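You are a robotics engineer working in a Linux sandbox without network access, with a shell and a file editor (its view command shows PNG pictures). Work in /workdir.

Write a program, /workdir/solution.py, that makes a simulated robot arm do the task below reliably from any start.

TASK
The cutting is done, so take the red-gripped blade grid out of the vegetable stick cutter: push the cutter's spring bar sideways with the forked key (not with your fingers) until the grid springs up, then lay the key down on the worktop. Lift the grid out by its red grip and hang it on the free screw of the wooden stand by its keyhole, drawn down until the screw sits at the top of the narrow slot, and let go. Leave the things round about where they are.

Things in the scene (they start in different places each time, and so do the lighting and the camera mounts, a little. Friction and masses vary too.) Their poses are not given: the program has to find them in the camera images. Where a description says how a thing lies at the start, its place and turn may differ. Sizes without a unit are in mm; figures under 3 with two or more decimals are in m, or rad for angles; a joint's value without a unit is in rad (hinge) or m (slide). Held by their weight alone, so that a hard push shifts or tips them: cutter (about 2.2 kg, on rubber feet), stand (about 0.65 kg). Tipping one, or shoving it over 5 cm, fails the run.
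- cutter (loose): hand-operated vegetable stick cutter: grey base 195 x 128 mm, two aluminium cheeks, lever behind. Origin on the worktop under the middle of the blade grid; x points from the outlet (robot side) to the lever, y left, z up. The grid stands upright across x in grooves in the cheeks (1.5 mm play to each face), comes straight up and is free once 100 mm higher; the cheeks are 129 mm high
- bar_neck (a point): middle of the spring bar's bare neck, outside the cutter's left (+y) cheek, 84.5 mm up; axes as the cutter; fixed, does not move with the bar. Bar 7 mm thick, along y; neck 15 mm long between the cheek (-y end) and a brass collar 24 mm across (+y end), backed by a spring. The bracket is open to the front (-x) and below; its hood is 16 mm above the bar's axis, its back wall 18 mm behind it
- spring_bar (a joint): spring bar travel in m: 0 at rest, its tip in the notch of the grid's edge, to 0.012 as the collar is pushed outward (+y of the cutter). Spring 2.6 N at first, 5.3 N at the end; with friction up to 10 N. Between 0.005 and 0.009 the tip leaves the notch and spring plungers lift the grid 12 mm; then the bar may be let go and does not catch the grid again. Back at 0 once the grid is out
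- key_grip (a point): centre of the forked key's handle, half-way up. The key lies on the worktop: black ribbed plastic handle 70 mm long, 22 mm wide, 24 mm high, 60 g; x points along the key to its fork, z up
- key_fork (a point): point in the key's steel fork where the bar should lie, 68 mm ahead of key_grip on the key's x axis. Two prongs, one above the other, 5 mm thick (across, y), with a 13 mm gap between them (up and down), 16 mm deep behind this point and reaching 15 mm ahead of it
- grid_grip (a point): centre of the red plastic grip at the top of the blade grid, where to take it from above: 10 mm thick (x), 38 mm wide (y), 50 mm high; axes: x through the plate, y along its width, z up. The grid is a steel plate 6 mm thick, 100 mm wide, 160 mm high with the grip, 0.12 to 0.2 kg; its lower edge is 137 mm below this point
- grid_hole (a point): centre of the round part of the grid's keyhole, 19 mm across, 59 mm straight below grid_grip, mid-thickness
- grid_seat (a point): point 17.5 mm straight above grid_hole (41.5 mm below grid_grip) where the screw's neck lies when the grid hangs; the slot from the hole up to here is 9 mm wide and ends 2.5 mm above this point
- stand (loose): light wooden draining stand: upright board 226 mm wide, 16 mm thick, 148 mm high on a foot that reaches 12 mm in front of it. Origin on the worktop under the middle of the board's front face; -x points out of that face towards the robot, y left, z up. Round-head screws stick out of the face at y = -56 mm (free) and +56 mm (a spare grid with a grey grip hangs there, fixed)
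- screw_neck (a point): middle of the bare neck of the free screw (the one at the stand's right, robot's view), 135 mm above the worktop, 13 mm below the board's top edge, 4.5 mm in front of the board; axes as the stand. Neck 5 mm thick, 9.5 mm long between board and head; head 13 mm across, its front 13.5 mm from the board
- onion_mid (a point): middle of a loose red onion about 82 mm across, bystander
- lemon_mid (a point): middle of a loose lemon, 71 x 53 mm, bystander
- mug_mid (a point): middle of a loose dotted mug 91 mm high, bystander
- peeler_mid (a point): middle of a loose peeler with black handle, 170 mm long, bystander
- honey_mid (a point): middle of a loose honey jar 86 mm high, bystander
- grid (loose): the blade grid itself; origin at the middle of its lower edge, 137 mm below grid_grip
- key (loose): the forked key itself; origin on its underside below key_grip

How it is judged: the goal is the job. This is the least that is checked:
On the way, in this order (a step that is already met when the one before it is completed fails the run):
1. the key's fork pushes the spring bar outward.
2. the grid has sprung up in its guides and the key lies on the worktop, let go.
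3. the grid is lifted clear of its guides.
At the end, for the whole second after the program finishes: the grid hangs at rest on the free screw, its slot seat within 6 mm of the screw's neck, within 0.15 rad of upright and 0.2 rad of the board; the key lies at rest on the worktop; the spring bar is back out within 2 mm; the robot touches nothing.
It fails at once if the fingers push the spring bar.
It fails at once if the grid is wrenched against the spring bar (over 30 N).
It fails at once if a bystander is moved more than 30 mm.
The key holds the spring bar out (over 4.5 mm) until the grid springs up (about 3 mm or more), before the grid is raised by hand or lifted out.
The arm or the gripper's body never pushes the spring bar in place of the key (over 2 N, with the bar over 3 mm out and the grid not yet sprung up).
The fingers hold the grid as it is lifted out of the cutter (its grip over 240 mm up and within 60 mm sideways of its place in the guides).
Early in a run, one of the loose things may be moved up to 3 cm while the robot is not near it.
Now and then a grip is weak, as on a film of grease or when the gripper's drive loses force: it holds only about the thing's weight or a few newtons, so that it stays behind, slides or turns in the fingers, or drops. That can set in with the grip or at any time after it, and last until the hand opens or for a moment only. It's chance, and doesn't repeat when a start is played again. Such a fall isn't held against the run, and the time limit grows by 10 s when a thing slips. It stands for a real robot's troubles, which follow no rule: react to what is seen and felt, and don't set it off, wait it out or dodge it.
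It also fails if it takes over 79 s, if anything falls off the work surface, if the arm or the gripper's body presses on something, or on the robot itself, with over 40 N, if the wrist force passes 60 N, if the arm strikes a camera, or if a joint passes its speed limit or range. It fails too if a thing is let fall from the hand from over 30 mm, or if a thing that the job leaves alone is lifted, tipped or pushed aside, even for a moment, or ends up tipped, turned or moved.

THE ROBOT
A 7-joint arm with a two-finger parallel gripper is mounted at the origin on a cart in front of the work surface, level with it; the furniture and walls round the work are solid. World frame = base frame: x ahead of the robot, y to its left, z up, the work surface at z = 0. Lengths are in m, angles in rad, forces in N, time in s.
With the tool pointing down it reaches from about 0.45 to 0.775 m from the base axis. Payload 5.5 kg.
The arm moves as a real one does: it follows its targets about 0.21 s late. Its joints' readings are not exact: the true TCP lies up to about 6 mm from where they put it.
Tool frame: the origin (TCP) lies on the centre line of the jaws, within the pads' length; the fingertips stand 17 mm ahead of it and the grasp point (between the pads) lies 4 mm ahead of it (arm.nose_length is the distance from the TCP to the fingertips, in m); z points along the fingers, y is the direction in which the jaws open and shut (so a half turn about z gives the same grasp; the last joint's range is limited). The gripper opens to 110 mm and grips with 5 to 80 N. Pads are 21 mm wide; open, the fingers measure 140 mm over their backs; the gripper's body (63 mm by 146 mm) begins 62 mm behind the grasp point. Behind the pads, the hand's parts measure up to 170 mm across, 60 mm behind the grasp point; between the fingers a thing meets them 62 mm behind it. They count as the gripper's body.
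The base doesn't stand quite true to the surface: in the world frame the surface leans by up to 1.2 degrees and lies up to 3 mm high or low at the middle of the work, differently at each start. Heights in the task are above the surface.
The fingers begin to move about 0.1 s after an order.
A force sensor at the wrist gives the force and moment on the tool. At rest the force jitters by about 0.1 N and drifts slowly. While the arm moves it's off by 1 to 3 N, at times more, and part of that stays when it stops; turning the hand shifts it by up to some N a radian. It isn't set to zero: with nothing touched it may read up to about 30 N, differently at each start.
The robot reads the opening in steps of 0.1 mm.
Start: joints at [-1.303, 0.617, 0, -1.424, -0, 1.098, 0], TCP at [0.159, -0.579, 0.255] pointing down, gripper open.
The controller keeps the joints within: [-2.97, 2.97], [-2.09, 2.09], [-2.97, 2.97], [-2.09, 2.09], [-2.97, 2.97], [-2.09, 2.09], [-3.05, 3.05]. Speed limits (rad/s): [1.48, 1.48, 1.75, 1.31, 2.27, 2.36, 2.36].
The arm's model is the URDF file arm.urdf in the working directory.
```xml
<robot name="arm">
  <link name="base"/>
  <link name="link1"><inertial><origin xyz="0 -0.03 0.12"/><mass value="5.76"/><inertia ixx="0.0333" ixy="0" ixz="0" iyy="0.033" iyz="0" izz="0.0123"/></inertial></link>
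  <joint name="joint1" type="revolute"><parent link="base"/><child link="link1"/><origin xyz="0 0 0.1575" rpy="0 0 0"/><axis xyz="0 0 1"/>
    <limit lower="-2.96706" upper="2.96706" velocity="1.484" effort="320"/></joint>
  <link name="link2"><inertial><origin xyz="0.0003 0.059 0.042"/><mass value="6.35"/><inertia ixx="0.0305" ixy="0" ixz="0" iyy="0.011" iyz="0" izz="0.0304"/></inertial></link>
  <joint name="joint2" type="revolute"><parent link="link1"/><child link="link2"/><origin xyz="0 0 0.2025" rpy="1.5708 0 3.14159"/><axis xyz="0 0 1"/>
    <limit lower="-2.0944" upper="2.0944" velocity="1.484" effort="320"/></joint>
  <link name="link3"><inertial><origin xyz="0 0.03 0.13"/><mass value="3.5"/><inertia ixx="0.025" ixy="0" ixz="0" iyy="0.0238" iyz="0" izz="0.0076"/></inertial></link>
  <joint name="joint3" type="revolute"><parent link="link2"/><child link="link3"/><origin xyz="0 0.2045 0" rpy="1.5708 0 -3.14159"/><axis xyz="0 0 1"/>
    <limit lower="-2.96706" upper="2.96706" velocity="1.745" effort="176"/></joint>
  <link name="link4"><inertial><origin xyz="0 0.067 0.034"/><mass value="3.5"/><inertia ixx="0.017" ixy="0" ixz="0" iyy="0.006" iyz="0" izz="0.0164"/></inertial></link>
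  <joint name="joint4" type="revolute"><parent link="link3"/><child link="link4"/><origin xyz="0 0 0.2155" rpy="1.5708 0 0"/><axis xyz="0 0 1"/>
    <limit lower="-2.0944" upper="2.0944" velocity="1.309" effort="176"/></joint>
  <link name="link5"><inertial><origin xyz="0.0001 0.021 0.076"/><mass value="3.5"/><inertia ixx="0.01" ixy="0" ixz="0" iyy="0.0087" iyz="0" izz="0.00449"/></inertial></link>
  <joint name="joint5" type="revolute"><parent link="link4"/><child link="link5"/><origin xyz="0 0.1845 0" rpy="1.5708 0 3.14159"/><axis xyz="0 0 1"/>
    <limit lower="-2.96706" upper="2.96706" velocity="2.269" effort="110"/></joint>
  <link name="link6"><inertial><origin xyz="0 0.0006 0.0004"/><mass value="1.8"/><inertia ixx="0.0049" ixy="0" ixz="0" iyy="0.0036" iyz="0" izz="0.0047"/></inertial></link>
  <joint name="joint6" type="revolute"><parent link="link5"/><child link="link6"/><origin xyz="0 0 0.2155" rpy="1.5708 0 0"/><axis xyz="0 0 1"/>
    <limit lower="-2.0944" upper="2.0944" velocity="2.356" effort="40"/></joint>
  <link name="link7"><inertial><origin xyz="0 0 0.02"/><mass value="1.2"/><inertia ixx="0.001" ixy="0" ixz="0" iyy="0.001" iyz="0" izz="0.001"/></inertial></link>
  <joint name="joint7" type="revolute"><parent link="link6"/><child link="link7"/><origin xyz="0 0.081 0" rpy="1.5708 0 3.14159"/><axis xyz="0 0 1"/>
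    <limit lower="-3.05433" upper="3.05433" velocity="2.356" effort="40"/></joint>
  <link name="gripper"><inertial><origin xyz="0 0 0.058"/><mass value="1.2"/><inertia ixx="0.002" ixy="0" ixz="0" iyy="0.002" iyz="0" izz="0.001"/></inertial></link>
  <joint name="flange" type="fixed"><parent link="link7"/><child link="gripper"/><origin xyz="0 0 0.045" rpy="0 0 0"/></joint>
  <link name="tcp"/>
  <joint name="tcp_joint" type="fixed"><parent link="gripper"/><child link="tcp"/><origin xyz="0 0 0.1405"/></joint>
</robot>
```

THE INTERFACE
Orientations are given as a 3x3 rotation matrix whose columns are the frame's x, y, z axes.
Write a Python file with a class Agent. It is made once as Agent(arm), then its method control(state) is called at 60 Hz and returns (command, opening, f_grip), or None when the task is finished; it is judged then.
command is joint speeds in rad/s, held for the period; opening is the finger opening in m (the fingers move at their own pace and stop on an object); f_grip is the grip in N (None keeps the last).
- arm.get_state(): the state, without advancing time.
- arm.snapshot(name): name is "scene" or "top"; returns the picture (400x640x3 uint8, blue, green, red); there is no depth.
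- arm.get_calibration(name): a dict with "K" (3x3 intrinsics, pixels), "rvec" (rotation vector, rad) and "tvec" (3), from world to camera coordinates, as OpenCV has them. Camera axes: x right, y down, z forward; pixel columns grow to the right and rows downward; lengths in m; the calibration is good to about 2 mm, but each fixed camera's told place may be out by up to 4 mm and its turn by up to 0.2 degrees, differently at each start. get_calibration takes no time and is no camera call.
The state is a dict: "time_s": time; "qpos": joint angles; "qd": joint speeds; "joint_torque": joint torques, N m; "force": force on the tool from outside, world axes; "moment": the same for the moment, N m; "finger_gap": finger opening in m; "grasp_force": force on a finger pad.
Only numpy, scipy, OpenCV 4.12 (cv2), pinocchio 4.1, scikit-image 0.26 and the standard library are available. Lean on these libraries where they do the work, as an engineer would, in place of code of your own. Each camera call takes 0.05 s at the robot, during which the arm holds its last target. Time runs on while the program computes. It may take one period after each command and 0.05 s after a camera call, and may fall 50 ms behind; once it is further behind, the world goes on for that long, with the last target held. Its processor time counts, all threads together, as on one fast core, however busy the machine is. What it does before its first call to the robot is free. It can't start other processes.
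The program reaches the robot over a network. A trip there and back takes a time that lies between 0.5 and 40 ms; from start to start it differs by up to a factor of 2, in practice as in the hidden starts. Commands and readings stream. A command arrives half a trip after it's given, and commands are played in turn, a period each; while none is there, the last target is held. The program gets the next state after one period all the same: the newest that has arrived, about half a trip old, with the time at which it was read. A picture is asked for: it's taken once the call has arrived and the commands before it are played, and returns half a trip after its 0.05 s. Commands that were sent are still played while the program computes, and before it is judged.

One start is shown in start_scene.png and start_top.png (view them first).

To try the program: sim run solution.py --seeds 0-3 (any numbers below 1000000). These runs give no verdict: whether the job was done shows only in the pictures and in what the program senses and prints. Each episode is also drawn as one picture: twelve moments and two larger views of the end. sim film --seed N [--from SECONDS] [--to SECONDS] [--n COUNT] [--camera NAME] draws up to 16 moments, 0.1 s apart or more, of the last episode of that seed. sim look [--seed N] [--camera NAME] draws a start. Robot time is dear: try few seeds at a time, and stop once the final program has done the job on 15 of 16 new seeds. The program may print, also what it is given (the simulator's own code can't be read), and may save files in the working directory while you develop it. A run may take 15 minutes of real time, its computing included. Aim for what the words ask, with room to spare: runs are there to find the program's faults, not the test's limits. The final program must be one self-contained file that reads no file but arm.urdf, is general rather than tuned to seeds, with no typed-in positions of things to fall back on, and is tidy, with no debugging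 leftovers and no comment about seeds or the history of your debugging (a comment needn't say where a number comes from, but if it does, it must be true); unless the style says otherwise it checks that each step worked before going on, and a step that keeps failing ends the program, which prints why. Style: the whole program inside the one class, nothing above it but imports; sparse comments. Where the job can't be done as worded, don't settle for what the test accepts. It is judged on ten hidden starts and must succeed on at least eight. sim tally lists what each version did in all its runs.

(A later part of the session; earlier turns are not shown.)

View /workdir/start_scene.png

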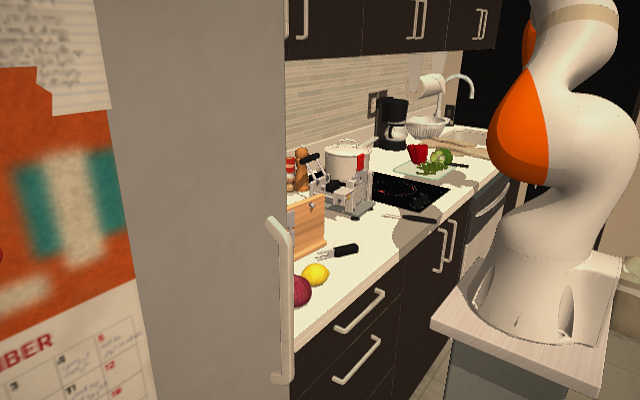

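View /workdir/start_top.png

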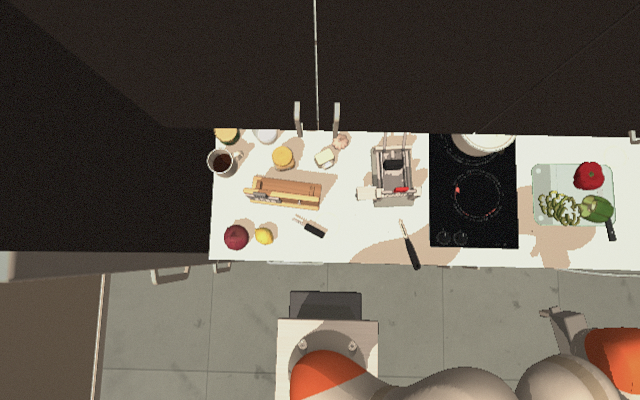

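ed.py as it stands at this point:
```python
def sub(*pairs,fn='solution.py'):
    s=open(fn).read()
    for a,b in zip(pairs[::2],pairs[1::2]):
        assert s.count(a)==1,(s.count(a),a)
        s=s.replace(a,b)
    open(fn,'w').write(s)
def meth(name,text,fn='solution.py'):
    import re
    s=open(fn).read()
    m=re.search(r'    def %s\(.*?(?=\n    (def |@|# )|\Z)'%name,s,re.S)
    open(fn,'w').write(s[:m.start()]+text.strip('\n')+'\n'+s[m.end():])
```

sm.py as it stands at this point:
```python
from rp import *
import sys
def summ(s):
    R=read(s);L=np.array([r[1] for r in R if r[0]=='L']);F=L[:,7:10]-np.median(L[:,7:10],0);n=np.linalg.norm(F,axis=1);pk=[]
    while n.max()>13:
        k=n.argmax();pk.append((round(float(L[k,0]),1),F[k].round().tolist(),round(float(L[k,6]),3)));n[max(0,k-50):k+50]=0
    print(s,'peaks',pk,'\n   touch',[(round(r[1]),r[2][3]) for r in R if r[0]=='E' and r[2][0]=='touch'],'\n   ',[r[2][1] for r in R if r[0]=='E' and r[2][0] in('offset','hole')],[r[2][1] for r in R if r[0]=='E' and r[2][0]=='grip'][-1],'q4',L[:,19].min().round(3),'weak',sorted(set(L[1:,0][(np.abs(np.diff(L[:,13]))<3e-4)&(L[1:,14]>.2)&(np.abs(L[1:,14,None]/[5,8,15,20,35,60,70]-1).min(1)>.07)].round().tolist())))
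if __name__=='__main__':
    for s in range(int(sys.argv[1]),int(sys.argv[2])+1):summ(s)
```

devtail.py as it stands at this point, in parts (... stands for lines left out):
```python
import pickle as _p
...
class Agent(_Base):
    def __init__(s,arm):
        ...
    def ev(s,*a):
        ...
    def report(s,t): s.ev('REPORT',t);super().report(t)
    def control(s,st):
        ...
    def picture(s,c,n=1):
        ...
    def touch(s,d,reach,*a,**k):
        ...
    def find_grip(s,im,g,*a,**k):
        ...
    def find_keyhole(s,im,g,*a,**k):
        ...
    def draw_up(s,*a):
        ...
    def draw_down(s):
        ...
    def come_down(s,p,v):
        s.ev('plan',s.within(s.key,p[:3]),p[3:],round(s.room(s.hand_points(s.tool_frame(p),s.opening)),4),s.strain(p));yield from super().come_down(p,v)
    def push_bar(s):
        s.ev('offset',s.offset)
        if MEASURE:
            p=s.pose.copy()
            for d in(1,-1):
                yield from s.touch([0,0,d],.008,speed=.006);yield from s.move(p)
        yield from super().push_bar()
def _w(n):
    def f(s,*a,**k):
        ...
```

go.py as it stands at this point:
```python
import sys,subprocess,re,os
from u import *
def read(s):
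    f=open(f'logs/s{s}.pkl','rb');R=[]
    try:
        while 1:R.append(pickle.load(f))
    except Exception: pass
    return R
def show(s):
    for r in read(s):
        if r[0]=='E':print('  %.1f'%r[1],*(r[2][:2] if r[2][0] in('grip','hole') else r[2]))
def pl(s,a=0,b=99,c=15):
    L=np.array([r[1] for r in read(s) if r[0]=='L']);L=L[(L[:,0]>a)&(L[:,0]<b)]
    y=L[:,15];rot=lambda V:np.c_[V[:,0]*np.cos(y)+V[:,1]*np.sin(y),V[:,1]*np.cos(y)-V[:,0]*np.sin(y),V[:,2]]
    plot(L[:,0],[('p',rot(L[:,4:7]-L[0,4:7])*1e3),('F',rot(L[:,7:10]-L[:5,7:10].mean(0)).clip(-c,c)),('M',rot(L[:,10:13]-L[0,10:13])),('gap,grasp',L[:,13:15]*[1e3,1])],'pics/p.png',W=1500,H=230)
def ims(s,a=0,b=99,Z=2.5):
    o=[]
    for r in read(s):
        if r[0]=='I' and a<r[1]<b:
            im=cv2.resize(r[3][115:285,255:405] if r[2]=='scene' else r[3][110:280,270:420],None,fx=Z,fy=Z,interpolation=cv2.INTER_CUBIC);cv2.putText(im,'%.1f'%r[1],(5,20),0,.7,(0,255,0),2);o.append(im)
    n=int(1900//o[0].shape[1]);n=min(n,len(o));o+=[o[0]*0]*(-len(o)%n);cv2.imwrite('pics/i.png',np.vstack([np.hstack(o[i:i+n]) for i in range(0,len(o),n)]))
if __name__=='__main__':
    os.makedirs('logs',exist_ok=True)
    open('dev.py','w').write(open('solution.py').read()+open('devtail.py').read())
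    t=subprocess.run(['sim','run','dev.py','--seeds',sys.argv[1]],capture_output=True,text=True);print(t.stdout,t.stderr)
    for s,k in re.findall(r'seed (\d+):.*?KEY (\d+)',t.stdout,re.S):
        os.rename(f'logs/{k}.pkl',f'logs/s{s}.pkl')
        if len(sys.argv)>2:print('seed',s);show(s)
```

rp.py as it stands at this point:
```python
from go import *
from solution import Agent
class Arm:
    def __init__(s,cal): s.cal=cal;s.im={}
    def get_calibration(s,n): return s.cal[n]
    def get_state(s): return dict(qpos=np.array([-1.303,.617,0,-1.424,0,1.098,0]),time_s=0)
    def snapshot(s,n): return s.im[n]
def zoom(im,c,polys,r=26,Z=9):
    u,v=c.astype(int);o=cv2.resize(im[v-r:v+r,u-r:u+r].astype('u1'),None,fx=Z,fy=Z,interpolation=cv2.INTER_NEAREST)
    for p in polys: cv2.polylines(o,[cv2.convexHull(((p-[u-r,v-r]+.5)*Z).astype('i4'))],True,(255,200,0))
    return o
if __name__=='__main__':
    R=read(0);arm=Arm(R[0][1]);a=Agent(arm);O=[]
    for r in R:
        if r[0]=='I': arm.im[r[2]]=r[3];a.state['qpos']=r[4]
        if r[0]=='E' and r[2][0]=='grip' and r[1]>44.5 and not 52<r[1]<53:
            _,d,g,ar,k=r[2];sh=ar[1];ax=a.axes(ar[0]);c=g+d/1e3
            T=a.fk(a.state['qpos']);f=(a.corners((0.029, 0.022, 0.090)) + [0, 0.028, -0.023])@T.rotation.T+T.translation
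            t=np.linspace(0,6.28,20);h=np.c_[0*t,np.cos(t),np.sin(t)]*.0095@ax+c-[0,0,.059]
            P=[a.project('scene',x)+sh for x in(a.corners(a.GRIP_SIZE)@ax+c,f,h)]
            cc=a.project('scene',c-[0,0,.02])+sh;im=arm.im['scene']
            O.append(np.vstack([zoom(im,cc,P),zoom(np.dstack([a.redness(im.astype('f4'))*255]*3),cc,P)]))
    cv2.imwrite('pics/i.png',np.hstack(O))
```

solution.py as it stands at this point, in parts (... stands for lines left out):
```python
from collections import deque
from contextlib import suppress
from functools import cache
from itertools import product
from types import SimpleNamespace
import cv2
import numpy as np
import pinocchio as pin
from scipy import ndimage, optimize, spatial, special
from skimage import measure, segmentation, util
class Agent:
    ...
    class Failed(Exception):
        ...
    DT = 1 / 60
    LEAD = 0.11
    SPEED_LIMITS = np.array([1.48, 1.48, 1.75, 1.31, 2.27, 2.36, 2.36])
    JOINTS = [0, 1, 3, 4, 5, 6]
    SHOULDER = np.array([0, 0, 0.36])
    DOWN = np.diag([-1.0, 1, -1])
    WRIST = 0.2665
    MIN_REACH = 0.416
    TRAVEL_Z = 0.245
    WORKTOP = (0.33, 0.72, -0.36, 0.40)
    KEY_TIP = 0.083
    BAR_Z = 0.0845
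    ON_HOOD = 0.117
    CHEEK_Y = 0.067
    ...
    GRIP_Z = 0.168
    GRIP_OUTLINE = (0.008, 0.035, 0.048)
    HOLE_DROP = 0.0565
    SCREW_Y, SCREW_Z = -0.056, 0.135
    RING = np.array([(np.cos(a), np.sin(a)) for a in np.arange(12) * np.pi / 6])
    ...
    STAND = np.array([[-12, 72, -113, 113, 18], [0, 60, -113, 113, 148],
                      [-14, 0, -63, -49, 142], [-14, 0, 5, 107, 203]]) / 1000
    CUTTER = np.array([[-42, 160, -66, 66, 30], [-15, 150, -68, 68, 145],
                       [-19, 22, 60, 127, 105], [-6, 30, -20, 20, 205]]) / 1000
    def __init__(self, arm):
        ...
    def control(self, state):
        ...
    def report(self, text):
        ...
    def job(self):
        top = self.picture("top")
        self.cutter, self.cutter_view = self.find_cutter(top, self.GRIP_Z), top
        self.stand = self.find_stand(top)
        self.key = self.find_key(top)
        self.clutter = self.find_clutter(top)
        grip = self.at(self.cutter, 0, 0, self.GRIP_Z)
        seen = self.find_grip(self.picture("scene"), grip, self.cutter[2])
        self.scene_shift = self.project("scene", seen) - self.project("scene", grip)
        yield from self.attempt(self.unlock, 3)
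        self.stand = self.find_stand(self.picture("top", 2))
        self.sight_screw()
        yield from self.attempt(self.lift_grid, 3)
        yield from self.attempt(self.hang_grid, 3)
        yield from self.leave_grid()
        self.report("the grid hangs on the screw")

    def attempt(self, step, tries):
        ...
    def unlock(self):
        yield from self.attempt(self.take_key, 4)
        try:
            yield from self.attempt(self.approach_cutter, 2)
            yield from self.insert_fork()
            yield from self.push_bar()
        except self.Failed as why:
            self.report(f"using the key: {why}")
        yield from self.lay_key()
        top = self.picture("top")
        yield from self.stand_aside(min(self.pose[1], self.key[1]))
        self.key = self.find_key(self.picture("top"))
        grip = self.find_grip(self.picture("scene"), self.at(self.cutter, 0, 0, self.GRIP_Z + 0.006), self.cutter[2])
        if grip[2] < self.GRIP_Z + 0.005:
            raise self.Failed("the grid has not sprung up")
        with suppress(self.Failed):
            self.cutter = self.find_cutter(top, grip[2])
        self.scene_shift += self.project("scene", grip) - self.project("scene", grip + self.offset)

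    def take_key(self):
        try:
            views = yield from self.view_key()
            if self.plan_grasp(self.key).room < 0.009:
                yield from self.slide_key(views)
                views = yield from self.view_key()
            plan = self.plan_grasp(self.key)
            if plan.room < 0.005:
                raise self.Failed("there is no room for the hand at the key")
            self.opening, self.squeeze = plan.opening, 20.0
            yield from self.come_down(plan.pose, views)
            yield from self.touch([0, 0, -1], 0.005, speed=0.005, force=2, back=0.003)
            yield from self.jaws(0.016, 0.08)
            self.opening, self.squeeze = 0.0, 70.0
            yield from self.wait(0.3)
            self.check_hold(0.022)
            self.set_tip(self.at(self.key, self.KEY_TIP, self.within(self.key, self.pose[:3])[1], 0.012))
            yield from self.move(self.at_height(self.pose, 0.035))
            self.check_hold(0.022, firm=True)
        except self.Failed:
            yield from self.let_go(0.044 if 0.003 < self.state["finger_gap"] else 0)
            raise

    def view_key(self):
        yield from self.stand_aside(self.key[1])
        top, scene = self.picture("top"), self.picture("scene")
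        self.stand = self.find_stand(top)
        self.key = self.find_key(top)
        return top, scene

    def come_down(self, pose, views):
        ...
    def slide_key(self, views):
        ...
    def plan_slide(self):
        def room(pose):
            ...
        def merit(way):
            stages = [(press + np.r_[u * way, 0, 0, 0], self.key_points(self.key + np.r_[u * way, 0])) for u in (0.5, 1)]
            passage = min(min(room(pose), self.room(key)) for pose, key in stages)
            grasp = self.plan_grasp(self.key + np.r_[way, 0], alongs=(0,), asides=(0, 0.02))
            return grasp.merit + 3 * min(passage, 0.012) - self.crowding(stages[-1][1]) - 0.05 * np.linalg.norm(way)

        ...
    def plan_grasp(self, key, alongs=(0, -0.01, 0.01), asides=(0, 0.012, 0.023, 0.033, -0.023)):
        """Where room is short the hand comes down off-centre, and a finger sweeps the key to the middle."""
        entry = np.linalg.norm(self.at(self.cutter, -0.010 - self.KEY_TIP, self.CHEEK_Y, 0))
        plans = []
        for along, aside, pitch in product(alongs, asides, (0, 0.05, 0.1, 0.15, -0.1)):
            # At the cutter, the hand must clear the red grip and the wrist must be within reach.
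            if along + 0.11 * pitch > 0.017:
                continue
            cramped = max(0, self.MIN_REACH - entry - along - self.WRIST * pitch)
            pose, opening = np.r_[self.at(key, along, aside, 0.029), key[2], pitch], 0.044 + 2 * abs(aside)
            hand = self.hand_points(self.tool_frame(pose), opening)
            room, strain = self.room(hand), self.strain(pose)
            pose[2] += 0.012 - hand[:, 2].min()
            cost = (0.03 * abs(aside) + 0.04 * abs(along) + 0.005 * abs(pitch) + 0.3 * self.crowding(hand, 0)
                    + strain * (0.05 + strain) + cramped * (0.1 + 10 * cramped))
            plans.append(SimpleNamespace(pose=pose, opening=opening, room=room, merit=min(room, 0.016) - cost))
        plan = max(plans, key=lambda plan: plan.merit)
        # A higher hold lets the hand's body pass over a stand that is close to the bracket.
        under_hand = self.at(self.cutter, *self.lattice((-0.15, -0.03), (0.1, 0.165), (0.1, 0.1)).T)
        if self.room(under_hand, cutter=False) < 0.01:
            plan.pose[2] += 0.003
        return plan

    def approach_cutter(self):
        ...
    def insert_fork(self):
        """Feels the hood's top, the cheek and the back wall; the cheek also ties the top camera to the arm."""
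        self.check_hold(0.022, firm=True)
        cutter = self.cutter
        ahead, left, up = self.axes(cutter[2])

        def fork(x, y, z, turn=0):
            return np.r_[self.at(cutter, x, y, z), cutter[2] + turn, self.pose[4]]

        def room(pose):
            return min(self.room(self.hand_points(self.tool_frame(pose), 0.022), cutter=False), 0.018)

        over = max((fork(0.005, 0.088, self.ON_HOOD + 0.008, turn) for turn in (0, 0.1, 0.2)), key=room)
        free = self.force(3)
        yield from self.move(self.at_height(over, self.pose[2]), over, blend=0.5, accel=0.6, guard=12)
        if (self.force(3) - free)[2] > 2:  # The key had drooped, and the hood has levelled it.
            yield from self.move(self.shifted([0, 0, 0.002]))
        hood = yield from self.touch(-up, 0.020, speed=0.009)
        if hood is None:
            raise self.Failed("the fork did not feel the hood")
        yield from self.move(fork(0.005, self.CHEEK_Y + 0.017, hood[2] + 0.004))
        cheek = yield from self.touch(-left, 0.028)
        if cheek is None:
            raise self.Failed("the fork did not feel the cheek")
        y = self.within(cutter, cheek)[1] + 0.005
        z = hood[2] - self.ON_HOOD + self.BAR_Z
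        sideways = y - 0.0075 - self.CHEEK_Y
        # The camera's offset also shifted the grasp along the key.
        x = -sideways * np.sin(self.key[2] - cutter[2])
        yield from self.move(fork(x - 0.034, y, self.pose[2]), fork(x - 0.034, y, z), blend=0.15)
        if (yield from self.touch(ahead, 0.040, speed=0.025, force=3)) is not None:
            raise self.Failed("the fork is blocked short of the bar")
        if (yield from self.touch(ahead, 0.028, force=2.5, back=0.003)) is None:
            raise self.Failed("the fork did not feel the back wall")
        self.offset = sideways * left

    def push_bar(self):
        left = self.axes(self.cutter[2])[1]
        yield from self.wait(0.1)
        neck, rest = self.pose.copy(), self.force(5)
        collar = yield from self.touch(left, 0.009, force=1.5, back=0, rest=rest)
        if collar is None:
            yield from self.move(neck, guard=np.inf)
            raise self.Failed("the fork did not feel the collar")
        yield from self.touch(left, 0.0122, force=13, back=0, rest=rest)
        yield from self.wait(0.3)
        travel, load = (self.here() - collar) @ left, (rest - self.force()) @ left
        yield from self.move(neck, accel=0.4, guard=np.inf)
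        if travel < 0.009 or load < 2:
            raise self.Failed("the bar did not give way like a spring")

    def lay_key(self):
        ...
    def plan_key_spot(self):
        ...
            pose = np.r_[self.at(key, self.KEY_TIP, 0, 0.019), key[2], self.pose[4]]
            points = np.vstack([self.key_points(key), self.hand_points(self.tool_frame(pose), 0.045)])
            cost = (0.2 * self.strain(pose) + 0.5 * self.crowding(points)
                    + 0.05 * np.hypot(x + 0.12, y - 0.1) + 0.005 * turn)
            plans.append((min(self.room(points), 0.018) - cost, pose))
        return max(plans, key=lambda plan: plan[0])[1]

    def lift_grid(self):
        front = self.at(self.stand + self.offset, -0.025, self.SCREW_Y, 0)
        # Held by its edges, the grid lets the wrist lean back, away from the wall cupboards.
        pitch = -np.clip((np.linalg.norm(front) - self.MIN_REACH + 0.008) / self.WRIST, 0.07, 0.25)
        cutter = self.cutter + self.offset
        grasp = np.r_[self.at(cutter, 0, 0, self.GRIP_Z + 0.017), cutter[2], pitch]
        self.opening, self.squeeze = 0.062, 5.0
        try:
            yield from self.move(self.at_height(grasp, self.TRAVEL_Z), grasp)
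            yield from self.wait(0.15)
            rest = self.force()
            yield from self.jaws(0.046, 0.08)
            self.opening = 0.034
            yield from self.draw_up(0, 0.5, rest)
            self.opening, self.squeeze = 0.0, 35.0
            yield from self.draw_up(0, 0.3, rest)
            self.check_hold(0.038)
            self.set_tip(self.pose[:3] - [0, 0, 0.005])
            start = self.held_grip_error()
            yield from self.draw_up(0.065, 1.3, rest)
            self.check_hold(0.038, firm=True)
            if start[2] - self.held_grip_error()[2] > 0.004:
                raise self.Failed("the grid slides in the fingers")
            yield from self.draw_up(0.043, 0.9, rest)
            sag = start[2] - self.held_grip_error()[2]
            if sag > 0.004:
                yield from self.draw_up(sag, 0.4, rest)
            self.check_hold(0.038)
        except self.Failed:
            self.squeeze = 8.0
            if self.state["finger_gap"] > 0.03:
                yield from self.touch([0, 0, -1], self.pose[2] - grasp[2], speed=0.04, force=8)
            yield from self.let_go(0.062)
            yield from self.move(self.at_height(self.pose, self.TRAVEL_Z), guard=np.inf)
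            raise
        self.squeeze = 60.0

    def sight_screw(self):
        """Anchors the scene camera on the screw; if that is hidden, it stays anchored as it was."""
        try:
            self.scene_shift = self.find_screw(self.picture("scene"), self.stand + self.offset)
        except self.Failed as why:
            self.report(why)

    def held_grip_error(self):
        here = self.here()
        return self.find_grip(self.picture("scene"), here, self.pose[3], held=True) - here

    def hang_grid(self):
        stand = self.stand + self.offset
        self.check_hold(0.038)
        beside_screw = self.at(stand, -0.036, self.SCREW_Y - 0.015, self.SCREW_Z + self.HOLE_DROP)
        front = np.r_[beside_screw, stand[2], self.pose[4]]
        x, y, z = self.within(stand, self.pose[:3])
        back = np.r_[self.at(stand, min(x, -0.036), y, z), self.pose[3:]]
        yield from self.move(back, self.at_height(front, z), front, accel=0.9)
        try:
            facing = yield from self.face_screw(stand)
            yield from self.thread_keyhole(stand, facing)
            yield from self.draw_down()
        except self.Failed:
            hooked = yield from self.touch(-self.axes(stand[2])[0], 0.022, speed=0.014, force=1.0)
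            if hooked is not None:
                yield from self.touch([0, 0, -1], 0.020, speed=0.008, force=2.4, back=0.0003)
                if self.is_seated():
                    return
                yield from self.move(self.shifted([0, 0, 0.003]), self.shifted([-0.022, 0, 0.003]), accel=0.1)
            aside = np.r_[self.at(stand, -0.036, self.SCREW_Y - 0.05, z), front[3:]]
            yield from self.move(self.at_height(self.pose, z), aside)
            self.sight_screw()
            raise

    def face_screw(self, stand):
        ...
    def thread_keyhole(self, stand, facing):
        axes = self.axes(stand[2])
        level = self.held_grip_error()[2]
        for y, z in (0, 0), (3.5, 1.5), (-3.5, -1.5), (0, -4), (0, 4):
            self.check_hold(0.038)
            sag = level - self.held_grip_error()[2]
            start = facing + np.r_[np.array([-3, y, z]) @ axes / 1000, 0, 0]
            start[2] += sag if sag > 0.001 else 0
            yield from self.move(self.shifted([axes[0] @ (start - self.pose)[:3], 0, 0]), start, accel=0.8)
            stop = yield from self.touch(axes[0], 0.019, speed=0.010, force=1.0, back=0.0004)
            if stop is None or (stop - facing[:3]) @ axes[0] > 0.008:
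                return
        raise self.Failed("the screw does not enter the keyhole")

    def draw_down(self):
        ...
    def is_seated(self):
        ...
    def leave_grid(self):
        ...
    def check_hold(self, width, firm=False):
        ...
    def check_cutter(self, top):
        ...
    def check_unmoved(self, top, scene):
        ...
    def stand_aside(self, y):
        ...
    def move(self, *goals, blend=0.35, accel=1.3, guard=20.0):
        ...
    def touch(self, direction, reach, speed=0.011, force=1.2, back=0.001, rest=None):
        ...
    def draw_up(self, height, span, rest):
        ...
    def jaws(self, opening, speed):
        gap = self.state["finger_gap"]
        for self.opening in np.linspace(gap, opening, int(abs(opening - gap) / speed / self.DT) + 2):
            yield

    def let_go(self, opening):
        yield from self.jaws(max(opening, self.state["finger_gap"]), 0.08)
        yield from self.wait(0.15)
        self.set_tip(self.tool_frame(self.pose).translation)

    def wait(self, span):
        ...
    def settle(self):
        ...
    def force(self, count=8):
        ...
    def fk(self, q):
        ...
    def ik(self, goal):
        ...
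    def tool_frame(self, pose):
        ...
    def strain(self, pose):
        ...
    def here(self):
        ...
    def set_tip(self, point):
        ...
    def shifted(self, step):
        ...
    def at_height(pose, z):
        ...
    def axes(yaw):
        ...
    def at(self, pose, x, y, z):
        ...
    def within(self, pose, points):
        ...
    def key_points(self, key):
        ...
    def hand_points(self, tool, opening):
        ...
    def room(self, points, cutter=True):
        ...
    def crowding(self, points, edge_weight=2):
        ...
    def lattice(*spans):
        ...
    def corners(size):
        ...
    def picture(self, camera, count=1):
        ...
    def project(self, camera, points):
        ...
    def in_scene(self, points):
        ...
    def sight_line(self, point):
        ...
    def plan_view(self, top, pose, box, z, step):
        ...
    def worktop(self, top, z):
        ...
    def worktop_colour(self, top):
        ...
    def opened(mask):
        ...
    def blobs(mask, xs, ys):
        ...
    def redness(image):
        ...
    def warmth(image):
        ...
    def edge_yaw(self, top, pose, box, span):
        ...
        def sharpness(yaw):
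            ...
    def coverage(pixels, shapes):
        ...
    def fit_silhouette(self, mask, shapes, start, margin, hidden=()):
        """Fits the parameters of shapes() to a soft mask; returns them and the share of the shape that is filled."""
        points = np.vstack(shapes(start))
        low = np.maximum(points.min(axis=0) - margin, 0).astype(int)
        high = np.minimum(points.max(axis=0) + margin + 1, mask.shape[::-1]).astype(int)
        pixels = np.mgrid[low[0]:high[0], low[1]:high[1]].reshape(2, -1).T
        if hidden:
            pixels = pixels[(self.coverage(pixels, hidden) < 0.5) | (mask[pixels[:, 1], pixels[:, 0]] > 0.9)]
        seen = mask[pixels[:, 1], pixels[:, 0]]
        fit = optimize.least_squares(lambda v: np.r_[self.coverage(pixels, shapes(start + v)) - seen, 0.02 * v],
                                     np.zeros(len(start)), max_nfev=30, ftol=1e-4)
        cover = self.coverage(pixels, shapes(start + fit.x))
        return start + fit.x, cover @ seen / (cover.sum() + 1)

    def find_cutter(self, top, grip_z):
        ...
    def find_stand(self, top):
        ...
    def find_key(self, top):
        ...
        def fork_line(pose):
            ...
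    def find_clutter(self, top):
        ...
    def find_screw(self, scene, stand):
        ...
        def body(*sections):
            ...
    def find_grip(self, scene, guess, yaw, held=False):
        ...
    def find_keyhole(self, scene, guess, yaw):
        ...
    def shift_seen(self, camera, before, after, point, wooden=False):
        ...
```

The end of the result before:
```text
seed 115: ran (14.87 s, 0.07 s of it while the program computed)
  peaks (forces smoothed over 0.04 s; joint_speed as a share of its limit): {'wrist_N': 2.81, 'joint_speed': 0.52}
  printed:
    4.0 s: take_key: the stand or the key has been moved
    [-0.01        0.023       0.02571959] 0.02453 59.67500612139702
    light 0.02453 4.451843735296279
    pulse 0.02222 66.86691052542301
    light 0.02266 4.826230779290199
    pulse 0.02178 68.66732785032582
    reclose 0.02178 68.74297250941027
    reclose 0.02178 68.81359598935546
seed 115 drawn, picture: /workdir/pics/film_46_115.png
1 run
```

```bash
cd /workdir; python3 - <<'E'
from ed import *
sub('''            yield from self.wait(0.3)
            self.check_hold(0.022)
''','''            yield from self.wait(0.3)
            yield from self.square_key()
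            self.check_hold(0.022)
''','''    def view_key(self):''','''    def square_key(self):
        """A key wedged askew holds the jaws apart and takes less force; easing and tightening seats it."""
        for _ in range(3):
            if self.state["finger_gap"] < 0.0219 and self.state["grasp_force"] > 0.985 * self.squeeze:
                return
            for self.squeeze in 5.0, self.squeeze:
                yield from self.wait(0.25)

    def view_key(self):''',
'''            cost = (0.03 * abs(aside) + 0.04 * abs(along) + 0.005 * abs(pitch) + 0.3 * self.crowding(hand, 0)
''','''            # Swept behind its centre of mass, the key swings round.
            sweep = abs(aside) * (0.03 + 8 * (0.01 - along))
            cost = (sweep + 0.04 * abs(along) + 0.005 * abs(pitch) + 0.3 * self.crowding(hand, 0)
''','fork(0.005, 0.088,','fork(0.005, 0.092,','(0, 0.1, 0.2)), key=room','(0, 0.12, 0.24)), key=room','CHEEK_Y + 0.017','CHEEK_Y + 0.020','-left, 0.028','-left, 0.031',
'''        self.key = self.find_key(self.picture("top"))
        grip =''','''        laid, self.key = self.key, self.find_key(self.picture("top"))
        # The key lies where the jaws' middle was, which ties the top camera to the arm better than the cheek does.
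        along, sideways, _ = self.within(self.key, np.r_[laid[:2], 0])
        if abs(along) < 0.025 and abs(sideways) < 0.014 and abs(laid[2] - self.key[2]) < 0.2:
            left = self.axes(self.key[2])[1]
            self.offset += (sideways - self.offset @ left) * left
        grip =''')
sub('''    def push_bar(s):
''','''    def lift_grid(s):
        s.ev('offset',s.offset.copy());yield from super().lift_grid()
    def push_bar(s):
''',fn='devtail.py')
E
python3 go.py 106,109,110,115 | grep -v 'KEY\|drawn\|printed'; python3 -c "
from sm import *
for s in 106,109,110,115: summ(s);print([r[2][1] for r in read(s) if r[0]=='E' and r[2][0] in('find_key','draw_up')][-5:])"
```

```text
seed 106: ran (64.18 s, 0.35 s of it while the program computed)
  peaks (forces smoothed over 0.04 s; joint_speed as a share of its limit): {'wrist_N': 15.76, 'joint_speed': 0.84}
    4.8 s: take_key: the stand or the key has been moved
    62.8 s: the grid hangs on the screw
seed 109: ran (61.42 s, 0.49 s of it while the program computed)
  peaks (forces smoothed over 0.04 s; joint_speed as a share of its limit): {'wrist_N': 16.27, 'joint_speed': 0.78}
    4.2 s: take_key: the stand or the key has been moved
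    60.1 s: the grid hangs on the screw
seed 110: ran (70.09 s, 0.2 s of it while the program computed)
  peaks (forces smoothed over 0.04 s; joint_speed as a share of its limit): {'wrist_N': 17.21, 'joint_speed': 0.71}
    4.1 s: take_key: the stand or the key has been moved
    52.8 s: lift_grid: the jaws are 0.4 mm apart, not 38
    68.7 s: the grid hangs on the screw
seed 115: ran (61.62 s)
  peaks (forces smoothed over 0.04 s; joint_speed as a share of its limit): {'wrist_N': 15.56, 'joint_speed': 0.89}
    3.9 s: take_key: the stand or the key has been moved
    39.5 s: lift_grid: the jaws are 0.4 mm apart, not 38
    44.4 s: lift_grid: the jaws are 0.4 mm apart, not 38
    60.3 s: the grid hangs on the screw
4 run
 
106 peaks [(12.5, [-3.0, 1.0, 19.0], 0.041)] 
   touch [(13, 11.9), (24, None), (30, 7.2), (32, 10.9), (35, None), (37, 15.5), (38, 5.8), (39, None), (44, 6.9), (56, 6.2), (59, 17.0), (62, 16.5)] 
    [array([0.0001, 0.0066, 0.    ]), array([0.    , 0.0052, 0.    ]), array([ 1.4, -0.3,  0.9])] [ 2.7 -0.5 -0.6] q4 -2.078 weak [12.0, 13.0, 14.0, 15.0, 16.0, 17.0]
[array([ 0.4132, -0.1161, -0.047 ]), array([-0. ,  0.4,  0. ]), array([-0. ,  0.2,  0. ]), array([ 0., -0., 65.]), array([ 0.,  0., 43.])]
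109 peaks [(10.6, [-3.0, 1.0, 20.0], 0.047), (40.7, [-3.0, 2.0, 17.0], 0.013)] 
   touch [(11, 5.4), (21, None), (28, 0.4), (30, 6.7), (33, None), (35, 12.7), (35, 4.8), (37, None), (41, 5.5), (53, 8.2), (56, 17.2), (59, 17.1)] 
    [array([0.0008, 0.0108, 0.    ]), array([0.0008, 0.0103, 0.    ]), array([1.5, 0. , 0.4])] [ 0.  0. -0.] q4 -2.055 weak [10.0, 11.0, 12.0, 13.0, 14.0, 21.0, 22.0, 23.0, 45.0, 46.0]
[array([ 0.4294, -0.1021, -0.0781]), array([-0. ,  0.6,  0. ]), array([-0.,  0.,  0.]), array([-0. ,  0.1, 65. ]), array([-0. ,  0.1, 43. ])]
110 peaks [(11.5, [-4.0, 0.0, 21.0], 0.042), (44.6, [-1.0, -1.0, 16.0], 0.012)] 
   touch [(12, 11.2), (24, None), (31, 0.6), (33, 11.8), (36, None), (38, 16.9), (39, 5.6), (40, None), (45, 6.6), (62, 8.8), (65, 17.0), (68, 17.5)] 
    [array([0.0001, 0.0057, 0.    ]), array([0.    , 0.0044, 0.    ]), array([0.    , 0.0044, 0.    ]), array([ 2.2, -0.2, -0.6])] [-0.5  0.   0.3] q4 -2.079 weak [11.0, 12.0, 13.0, 14.0, 15.0, 16.0, 17.0, 29.0, 50.0, 51.0]
[array([ 0.,  0., 65.]), array([-0. ,  0.3,  0. ]), array([-0. ,  0.1,  0. ]), array([ 0.,  0., 65.]), array([ 0.,  0., 43.])]
115 peaks [(31.3, [-2.0, 1.0, 18.0], 0.012)] 
   touch [(10, None), (18, 7.5), (20, 13.8), (23, None), (25, 12.2), (25, 5.3), (27, None), (31, 6.8), (53, 7.2), (56, 16.5), (59, 17.5)] 
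    [array([-0.0005,  0.0037,  0.    ]), array([0.0018, 0.0019, 0.    ]), array([0.0018, 0.0019, 0.    ]), array([0.0018, 0.0019, 0.    ]), array([-0.4,  0.1,  0.4])] [ 2.8 -0.4 -1.1] q4 -2.079 weak [11.0, 36.0, 37.0, 38.0]
[array([ 0.1,  0.4, 65. ]), array([0.2, 1.6, 0. ]), array([0.1, 0.9, 0. ]), array([-0. , -0.2, 65. ]), array([ 0.,  0., 43.])]
```

```bash
cd /workdir; python3 -c "
from sm import *
pl(115,34,50,10);a=cv2.imread('pics/p.png');ims(115,35,48,2);b=cv2.imread('pics/i.png');cv2.imwrite('pics/p.png',np.vstack([a,np.pad(b,((0,0),(0,1500-b.shape[1]),(0,0)))]));show(115)" | sed -n 22,42p
```

View /workdir/pics/p.png

```text
  31.3 touch [ 0  0 -1] 15.0 6.8 [ 0.4549 -0.0598  0.0122]
  33.6 find_key [ 0.4058 -0.1267  0.9259]
  33.6 grip [-1.5 -0.2  5.3]
  33.6 find_cutter [ 0.5265 -0.1949  0.141 ]
  33.6 find_stand [ 0.5254  0.1435 -0.1337]
  33.6 find_screw [-0.2214 -0.9566]
  33.6 offset [0.0018 0.0019 0.    ]
  36.4 draw_up [0.2 1.6 0. ]
  36.7 draw_up [0.1 0.9 0. ]
  36.7 grip [-1.4 -0.2  2.9]
  38.3 draw_up [ 0.   0.3 65. ]
  39.5 REPORT lift_grid: the jaws are 0.4 mm apart, not 38
  39.5 offset [0.0018 0.0019 0.    ]
  41.2 draw_up [0.2 1.6 0. ]
  41.5 draw_up [0.1 0.6 0. ]
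  41.5 grip [-1.8 -0.3  3.9]
  43.1 draw_up [ 0.1  0.4 65. ]
  44.4 REPORT lift_grid: the jaws are 0.4 mm apart, not 38
  44.4 offset [0.0018 0.0019 0.    ]
  46.1 draw_up [0.2 1.6 0. ]
  46.4 draw_up [0.1 0.9 0. ]
```

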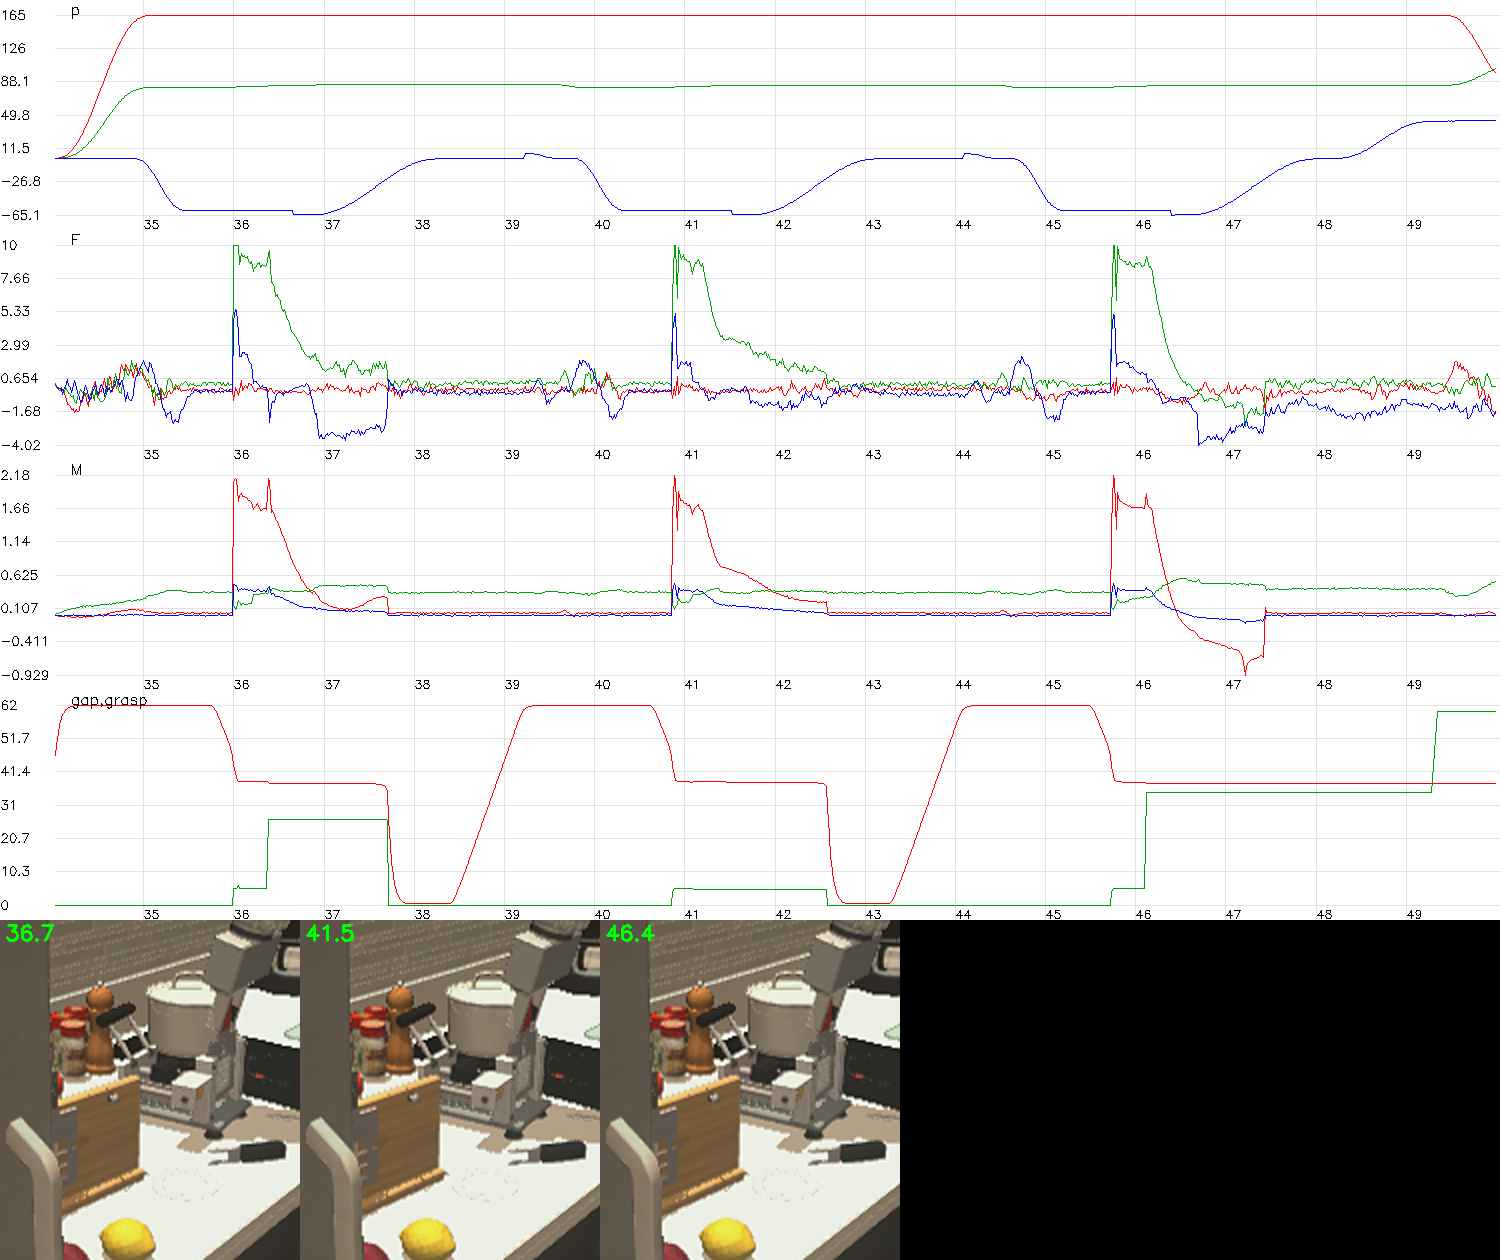

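```bash
cd /workdir; python3 - <<'E'
from ed import *
sub('self.lift_grid, 3','self.lift_grid, 5',
'''        if abs(along) < 0.025 and abs(sideways) < 0.014 and abs(laid[2] - self.key[2]) < 0.2:''','''        if abs(along) < 0.025 and abs(sideways) < 0.014 and abs(self.key[2] - self.cutter[2]) < 0.5:''',
'''            self.check_hold(0.038)
            self.set_tip(self.pose[:3] - [0, 0, 0.005])
            start = self.held_grip_error()''','''            self.check_hold(0.038, firm=True)
            self.set_tip(self.pose[:3] - [0, 0, 0.005])
            level = self.grip_level()''','if start[2] - self.held_grip_error()[2] > 0.004','if level - self.grip_level() > 0.004','sag = start[2] - self.held_grip_error()[2]','sag = level - self.grip_level()',
'''            if self.state["finger_gap"] > 0.03:
''','''            if self.state["finger_gap"] > 0.03 and self.pose[2] > grasp[2] + 0.001:
''',
'''        grasp = np.r_[self.at(cutter, 0, 0, self.GRIP_Z + 0.017), cutter[2], pitch]''','''        # The bar presses the grid to the right, so all its play lies to the left.
        grasp = np.r_[self.at(cutter, 0, 0.001, self.GRIP_Z + 0.017), cutter[2], pitch]''',
'''    def hang_grid(self):''','''    def grip_level(self):
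        """The grip's height in the hand; NaN where a finger hides it."""
        with suppress(self.Failed):
            return self.held_grip_error()[2]
        return np.nan

    def hang_grid(self):''','level = self.held_grip_error()[2]','level = self.grip_level()','sag = level - self.held_grip_error()[2]','sag = level - self.grip_level()',
'(cover.sum() + 1)','(cover.sum() + (12 if hidden else 1))',
'''        yield from self.jaws(max(opening, self.state["finger_gap"]), 0.08)''','''        gap = self.state["finger_gap"]
        yield from self.jaws(max(opening, gap), 0.08 if gap > 0.003 else 0.3)''',
'''            stages = [(press + np.r_[u * way, 0, 0, 0], self.key_points(self.key + np.r_[u * way, 0])) for u in (0.5, 1)]''','''            stages = [(press + np.r_[step, 0, 0, 0], self.key_points(self.key + np.r_[step, 0]))
                      for step in (way / 2, way)]''')
E
awk 'length>120' solution.py; sed -n '/def draw_down/,/# Kinematics/p' solution.py; sim run solution.py --seeds 200-207 | grep -v printed
```

```text
    def draw_down(self):
        entered = self.pose.copy()
        for start in [self.shifted([x, y, 0]) for x, y in ((0, 0), (0.002, 0), (0.002, 0.003), (0.002, -0.003))]:
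            yield from self.move(start)
            stop = yield from self.touch([0, 0, -1], 0.024, speed=0.008, force=2.4, back=0.0003)
            self.check_hold(0.038)
            if (stop is not None and entered[2] - stop[2] > 0.0125) or self.is_seated():
                return
            yield from self.move(start, accel=0.3)
        yield from self.move(entered)
        raise self.Failed("the screw does not seat in the slot")

    def is_seated(self):
        return self.hung is not None and -0.004 < self.pose[2] + self.held_grip_error()[2] - self.hung[2] < 0.005

    def leave_grid(self):
        yield from self.let_go(0.062)
        yield from self.move(self.at_height(self.pose, self.TRAVEL_Z))
        miss = self.find_grip(self.picture("scene"), self.hung, self.stand[2]) - self.hung
        if abs(miss[2]) > 0.006 or np.linalg.norm(miss) > 0.015:
            raise self.Failed("the grid is not where it should hang")

    def check_hold(self, width, firm=False):
        if abs(self.state["finger_gap"] - width) > 0.003:
            raise self.Failed(f"the jaws are {1000 * self.state['finger_gap']:.1f} mm apart, not {1000 * width:.0f}")
        if firm and self.state["grasp_force"] < 0.4 * self.squeeze:
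            raise self.Failed("the grip is weak")

    def check_cutter(self, top):
        shift = self.shift_seen("top", self.cutter_view, top, self.at(self.cutter, 0.1, 0, 0.09))
        if shift.any():
            self.cutter, self.cutter_view = self.cutter + np.r_[shift, 0], top
            raise self.Failed("the cutter has been moved")

    def check_unmoved(self, top, scene):
        now = self.picture("top")
        self.check_cutter(now)
        if self.doubted is not None and np.abs(self.doubted - np.r_[self.stand[:2], self.key[:2]]).max() < 0.002:
            return  # A second look has shown the last alarm to be false.
        if (self.shift_seen("top", top, now, self.at(self.stand, 0.06, 0.113, 0.02), wooden=True).any()
                or self.shift_seen("scene", scene, self.picture("scene"), self.at(self.key, 0, 0, 0.012)).any()):
            self.doubted = np.r_[self.stand[:2], self.key[:2]]
            raise self.Failed("the stand or the key has been moved")

    # Motion

    def stand_aside(self, y):
        """Takes the arm out of the top camera's view of everything left of y."""
        y = min(y, self.stand[1] - 0.09) - 0.17
        aside = np.array([np.sqrt(0.48 ** 2 - y ** 2), y, self.TRAVEL_Z, self.key[2] / 3, 0])
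        yield from self.move(self.at_height(self.pose, max(self.TRAVEL_Z, self.pose[2])), aside)

    def move(self, *goals, blend=0.35, accel=1.3, guard=20.0):
        """Overlapping minimum-jerk legs, led a little to make up for the arm's lag."""
        origin, rest = self.pose.copy(), self.force()
        legs = np.diff([origin, *goals], axis=0)
        length = np.linalg.norm(legs[:, :3], axis=1) + 0.2 * np.abs(legs[:, 4])
        turn = np.abs(legs[:, 3])
        spans = 0.08 + np.max([np.sqrt(5.8 * length / accel), length / 0.26, turn / 0.95, np.sqrt(turn)], axis=0)
        starts = np.r_[0, np.cumsum(spans[:-1] - blend * np.minimum(spans[:-1], spans[1:]))]
        for t in np.arange(self.DT, starts[-1] + spans[-1] + self.DT, self.DT):
            u = np.clip((t - starts) / spans, 0, 1)
            done = u ** 3 * (10 - 15 * u + 6 * u ** 2) + self.LEAD * 30 * (u * (1 - u)) ** 2 / spans
            self.pose = origin + done @ legs
            yield
            if np.linalg.norm(self.force(2) - rest) > guard:
                self.pose[:3] = self.here()
                raise self.Failed("the hand ran into something")
        yield from self.settle()

    def touch(self, direction, reach, speed=0.011, force=1.2, back=0.001, rest=None):
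        """Creeps on until something resists; returns the working point at the contact, or None."""
        direction = np.asarray(direction, float)
        if rest is None:
            yield from self.wait(0.12)
            rest = self.force(5)
        origin, contact = self.pose[:3].copy(), None
        for t in np.arange(0, reach / speed + 0.2, self.DT):
            self.pose[:3] = origin + min(reach, speed * (t + self.LEAD)) * direction
            yield
            if (rest - self.force(2)) @ direction > force:
                contact = self.here()
                self.pose[:3] = contact - back * direction
                yield from self.wait(0.1)
                yield from self.settle()
                break
        return contact

    def draw_up(self, height, span, rest):
        """Rises while giving way to sideways forces."""
        base = self.pose[2]
        for u in np.linspace(0, 1, int(span / self.DT)):
            load = self.force(2) - rest
            if load[2] < -16:
                self.pose[:3] = self.here()
                raise self.Failed("the grid is stuck in its guides")
            self.pose[:2] += 0.0006 * np.clip(load[:2] - np.clip(load[:2], -1, 1), -8, 8) * self.DT
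            self.pose[2] = base + height * u * u * (3 - 2 * u)
            yield
        yield from self.settle()

    def jaws(self, opening, speed):
        gap = self.state["finger_gap"]
        for self.opening in np.linspace(gap, opening, int(abs(opening - gap) / speed / self.DT) + 2):
            yield

    def let_go(self, opening):
        gap = self.state["finger_gap"]
        yield from self.jaws(max(opening, gap), 0.08 if gap > 0.003 else 0.3)
        yield from self.wait(0.15)
        self.set_tip(self.tool_frame(self.pose).translation)

    def wait(self, span):
        for _ in range(round(span / self.DT)):
            yield

    def settle(self):
        for _ in range(30):
            if np.linalg.norm(self.here() - self.pose[:3]) < 0.0005 and np.abs(self.state["qd"]).max() < 0.02:
                return
            yield

    def force(self, count=8):
        return np.mean(list(self.forces)[-count:], axis=0)

    # Kinematics and geometry
seed 200: stopped at 35.66 s: the force at the wrist passed 60 N (35.66 s, 0.14 s of it while the program computed)
  peaks (forces smoothed over 0.04 s; joint_speed as a share of its limit): {'wrist_N': 67.13, 'joint_speed': 0.79}
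    35.1 s: lift_grid: the grid slides in the fingers
seed 201: ran (69.71 s, 0.12 s of it while the program computed)
  peaks (forces smoothed over 0.04 s; joint_speed as a share of its limit): {'wrist_N': 13.34, 'joint_speed': 0.8}
    3.8 s: take_key: the stand or the key has been moved
    14.3 s: using the key: the grip is weak
    21.5 s: unlock: the grid has not sprung up
    52.5 s: lift_grid: the grip is weak
    68.4 s: the grid hangs on the screw
seed 202: ran (47.99 s, 0.14 s of it while the program computed)
  peaks (forces smoothed over 0.04 s; joint_speed as a share of its limit): {'wrist_N': 11.68, 'joint_speed': 0.71}
    46.6 s: the grid hangs on the screw
seed 203: ran (48.21 s, 0.06 s of it while the program computed)
  peaks (forces smoothed over 0.04 s; joint_speed as a share of its limit): {'wrist_N': 14.67, 'joint_speed': 0.74}
    46.9 s: the grid hangs on the screw
seed 204: ran (51.03 s, 0.1 s of it while the program computed)
  peaks (forces smoothed over 0.04 s; joint_speed as a share of its limit): {'wrist_N': 9.15, 'joint_speed': 0.85}
    4.0 s: take_key: the stand or the key has been moved
    49.7 s: the grid hangs on the screw
seed 205: ran (60.41 s, 0.23 s of it while the program computed)
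  peaks (forces smoothed over 0.04 s; joint_speed as a share of its limit): {'wrist_N': 17.71, 'joint_speed': 0.83}
    59.1 s: the grid hangs on the screw
seed 206: ran (47.04 s, 0.11 s of it while the program computed)
  peaks (forces smoothed over 0.04 s; joint_speed as a share of its limit): {'wrist_N': 13.75, 'joint_speed': 0.81}
    45.7 s: the grid hangs on the screw
seed 207: ran (50.81 s, 0.09 s of it while the program computed)
  peaks (forces smoothed over 0.04 s; joint_speed as a share of its limit): {'wrist_N': 11.66, 'joint_speed': 0.71}
    4.2 s: take_key: the stand or the key has been moved
    49.5 s: the grid hangs on the screw
seed 200 drawn, picture: /workdir/pics/film_58_200.png
seed 201 drawn, picture: /workdir/pics/film_58_201.png
seed 202 drawn, picture: /workdir/pics/film_58_202.png
seed 203 drawn, picture: /workdir/pics/film_58_203.png
seed 204 drawn, picture: /workdir/pics/film_58_204.png
seed 205 drawn, picture: /workdir/pics/film_58_205.png
seed 206 drawn, picture: /workdir/pics/film_58_206.png
seed 207 drawn, picture: /workdir/pics/film_58_207.png
8 run
```

```bash
cd /workdir; python3 - <<'E'
from ed import *
meth('lift_grid','''
    def lift_grid(self):
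        front = self.at(self.stand + self.offset, -0.025, self.SCREW_Y, 0)
        # Held by its edges, the grid lets the wrist lean back, away from the wall cupboards.
        pitch = -np.clip((np.linalg.norm(front) - self.MIN_REACH + 0.008) / self.WRIST, 0.07, 0.25)
        cutter = self.cutter + self.offset
        sprung, clear = self.GRIP_Z + 0.012, self.GRIP_Z + 0.120
        # A grid that slipped late has come to rest higher up, on the bar's tip.
        seen = self.find_grip(self.picture("scene"), self.at(cutter, 0, 0, sprung + 0.02), cutter[2])[2]
        # The bar presses the grid to the right, so its play lies to the left.
        grip = self.at(cutter, 0, 0.001, seen if seen > sprung + 0.012 else sprung)
        grasp = np.r_[grip + [0, 0, 0.005], cutter[2], pitch]
        self.opening, self.squeeze = 0.062, 5.0
        try:
            yield from self.move(self.at_height(grasp, self.pose[2]), grasp)
            yield from self.wait(0.15)
            rest = self.force()
            yield from self.jaws(0.046, 0.08)
            self.opening = 0.034
            yield from self.draw_up(0, 0.5, rest)
            self.opening, self.squeeze = 0.0, 35.0
            yield from self.draw_up(0, 0.3, rest)
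            self.check_hold(0.038, firm=True)
            self.set_tip(self.pose[:3] - [0, 0, 0.005])
            level = self.grip_level()
            # The hold is checked before the bar can snap back under the grid.
            yield from self.draw_up(0.022, 0.7, rest)
            self.check_hold(0.038, firm=True)
            if level - self.grip_level() > 0.004:
                raise self.Failed("the grid slides in the fingers")
            yield from self.draw_up(clear - self.pose[2], 1.5, rest)
            sag = level - self.grip_level()
            if sag > 0.004:
                yield from self.draw_up(min(sag, 0.025), 0.4, rest)
            self.check_hold(0.038)
        except self.Failed:
            self.squeeze = 5.0
            if self.state["finger_gap"] > 0.03 and self.pose[2] > grasp[2] + 0.001:
                yield from self.touch([0, 0, -1], self.pose[2] - grasp[2], speed=0.01, force=5)
            yield from self.let_go(0.062)
            yield from self.move(self.at_height(self.pose, clear + 0.01), guard=np.inf)
            raise
        self.squeeze = 60.0
''')
tail='''
_B=Agent
class Agent(_B):
    n=0;m=0
    def grip_level(s):
        r=super().grip_level()
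        if MODE==0:
            s.n+=1
            if s.n==2: r-=.01
        return r
    def draw_up(s,h,t,rest):
        if MODE==0 and h>.06 and not s.m:
            s.m=1
            yield from super().draw_up(.034,.7,rest)
            s.opening=.044
            yield from s.wait(.5)
            yield from super().draw_up(h-.034,.9,rest)
            s.opening=0
            yield from s.wait(.5)
        else:
            print('up',round(s.pose[2],4),round(h,4));yield from super().draw_up(h,t,rest)
    def thread_keyhole(s,st,f):
        if MODE==1 and not s.m:
            s.m=1;raise s.Failed('injected')
        yield from super().thread_keyhole(st,f+[0,.0045*MODE,0,0,0])
    def face_screw(s,st):
        if MODE==1 and s.m:
            yield from s.move(s.pose+[0,0,0,0,-.08])
        p=s.pose[4];r=yield from super().face_screw(st);print('pitch',p,r[4]);return r
'''
for m in 0,1: open(f't{m+3}.py','w').write(open('solution.py').read()+f'\nMODE={m}'+tail)
E
sim run t3.py --seeds 200; sim run t4.py --seeds 202
```

```text
seed 200: ran (62.05 s)
  peaks (forces smoothed over 0.04 s; joint_speed as a share of its limit): {'wrist_N': 13.77, 'joint_speed': 0.79}
  printed:
    up 0.185 0
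    up 0.185 0
    up 0.18 0.022
    35.8 s: lift_grid: the grid slides in the fingers
    up 0.185 0
    up 0.185 0
    up 0.18 0.022
    43.1 s: lift_grid: the jaws are 0.4 mm apart, not 38
    45.1 s: lift_grid: the hand ran into something
    up 0.2258 0
    up 0.2258 0
    up 0.2208 0.022
    up 0.2428 0.0452
    pitch -0.25 -0.25
    60.7 s: the grid hangs on the screw
seed 200 drawn, picture: /workdir/pics/film_59_200.png
1 run
seed 202: ran (57.51 s)
  peaks (forces smoothed over 0.04 s; joint_speed as a share of its limit): {'wrist_N': 11.67, 'joint_speed': 0.71}
  printed:
    up 0.185 0
    up 0.185 0
    up 0.18 0.022
    up 0.202 0.086
    pitch -0.19421938176359355 -0.19421938176359355
    42.9 s: hang_grid: injected
    pitch -0.27421938176359356 -0.21974933646595374
    56.2 s: the grid hangs on the screw
seed 202 drawn, picture: /workdir/pics/film_60_202.png
1 run
```

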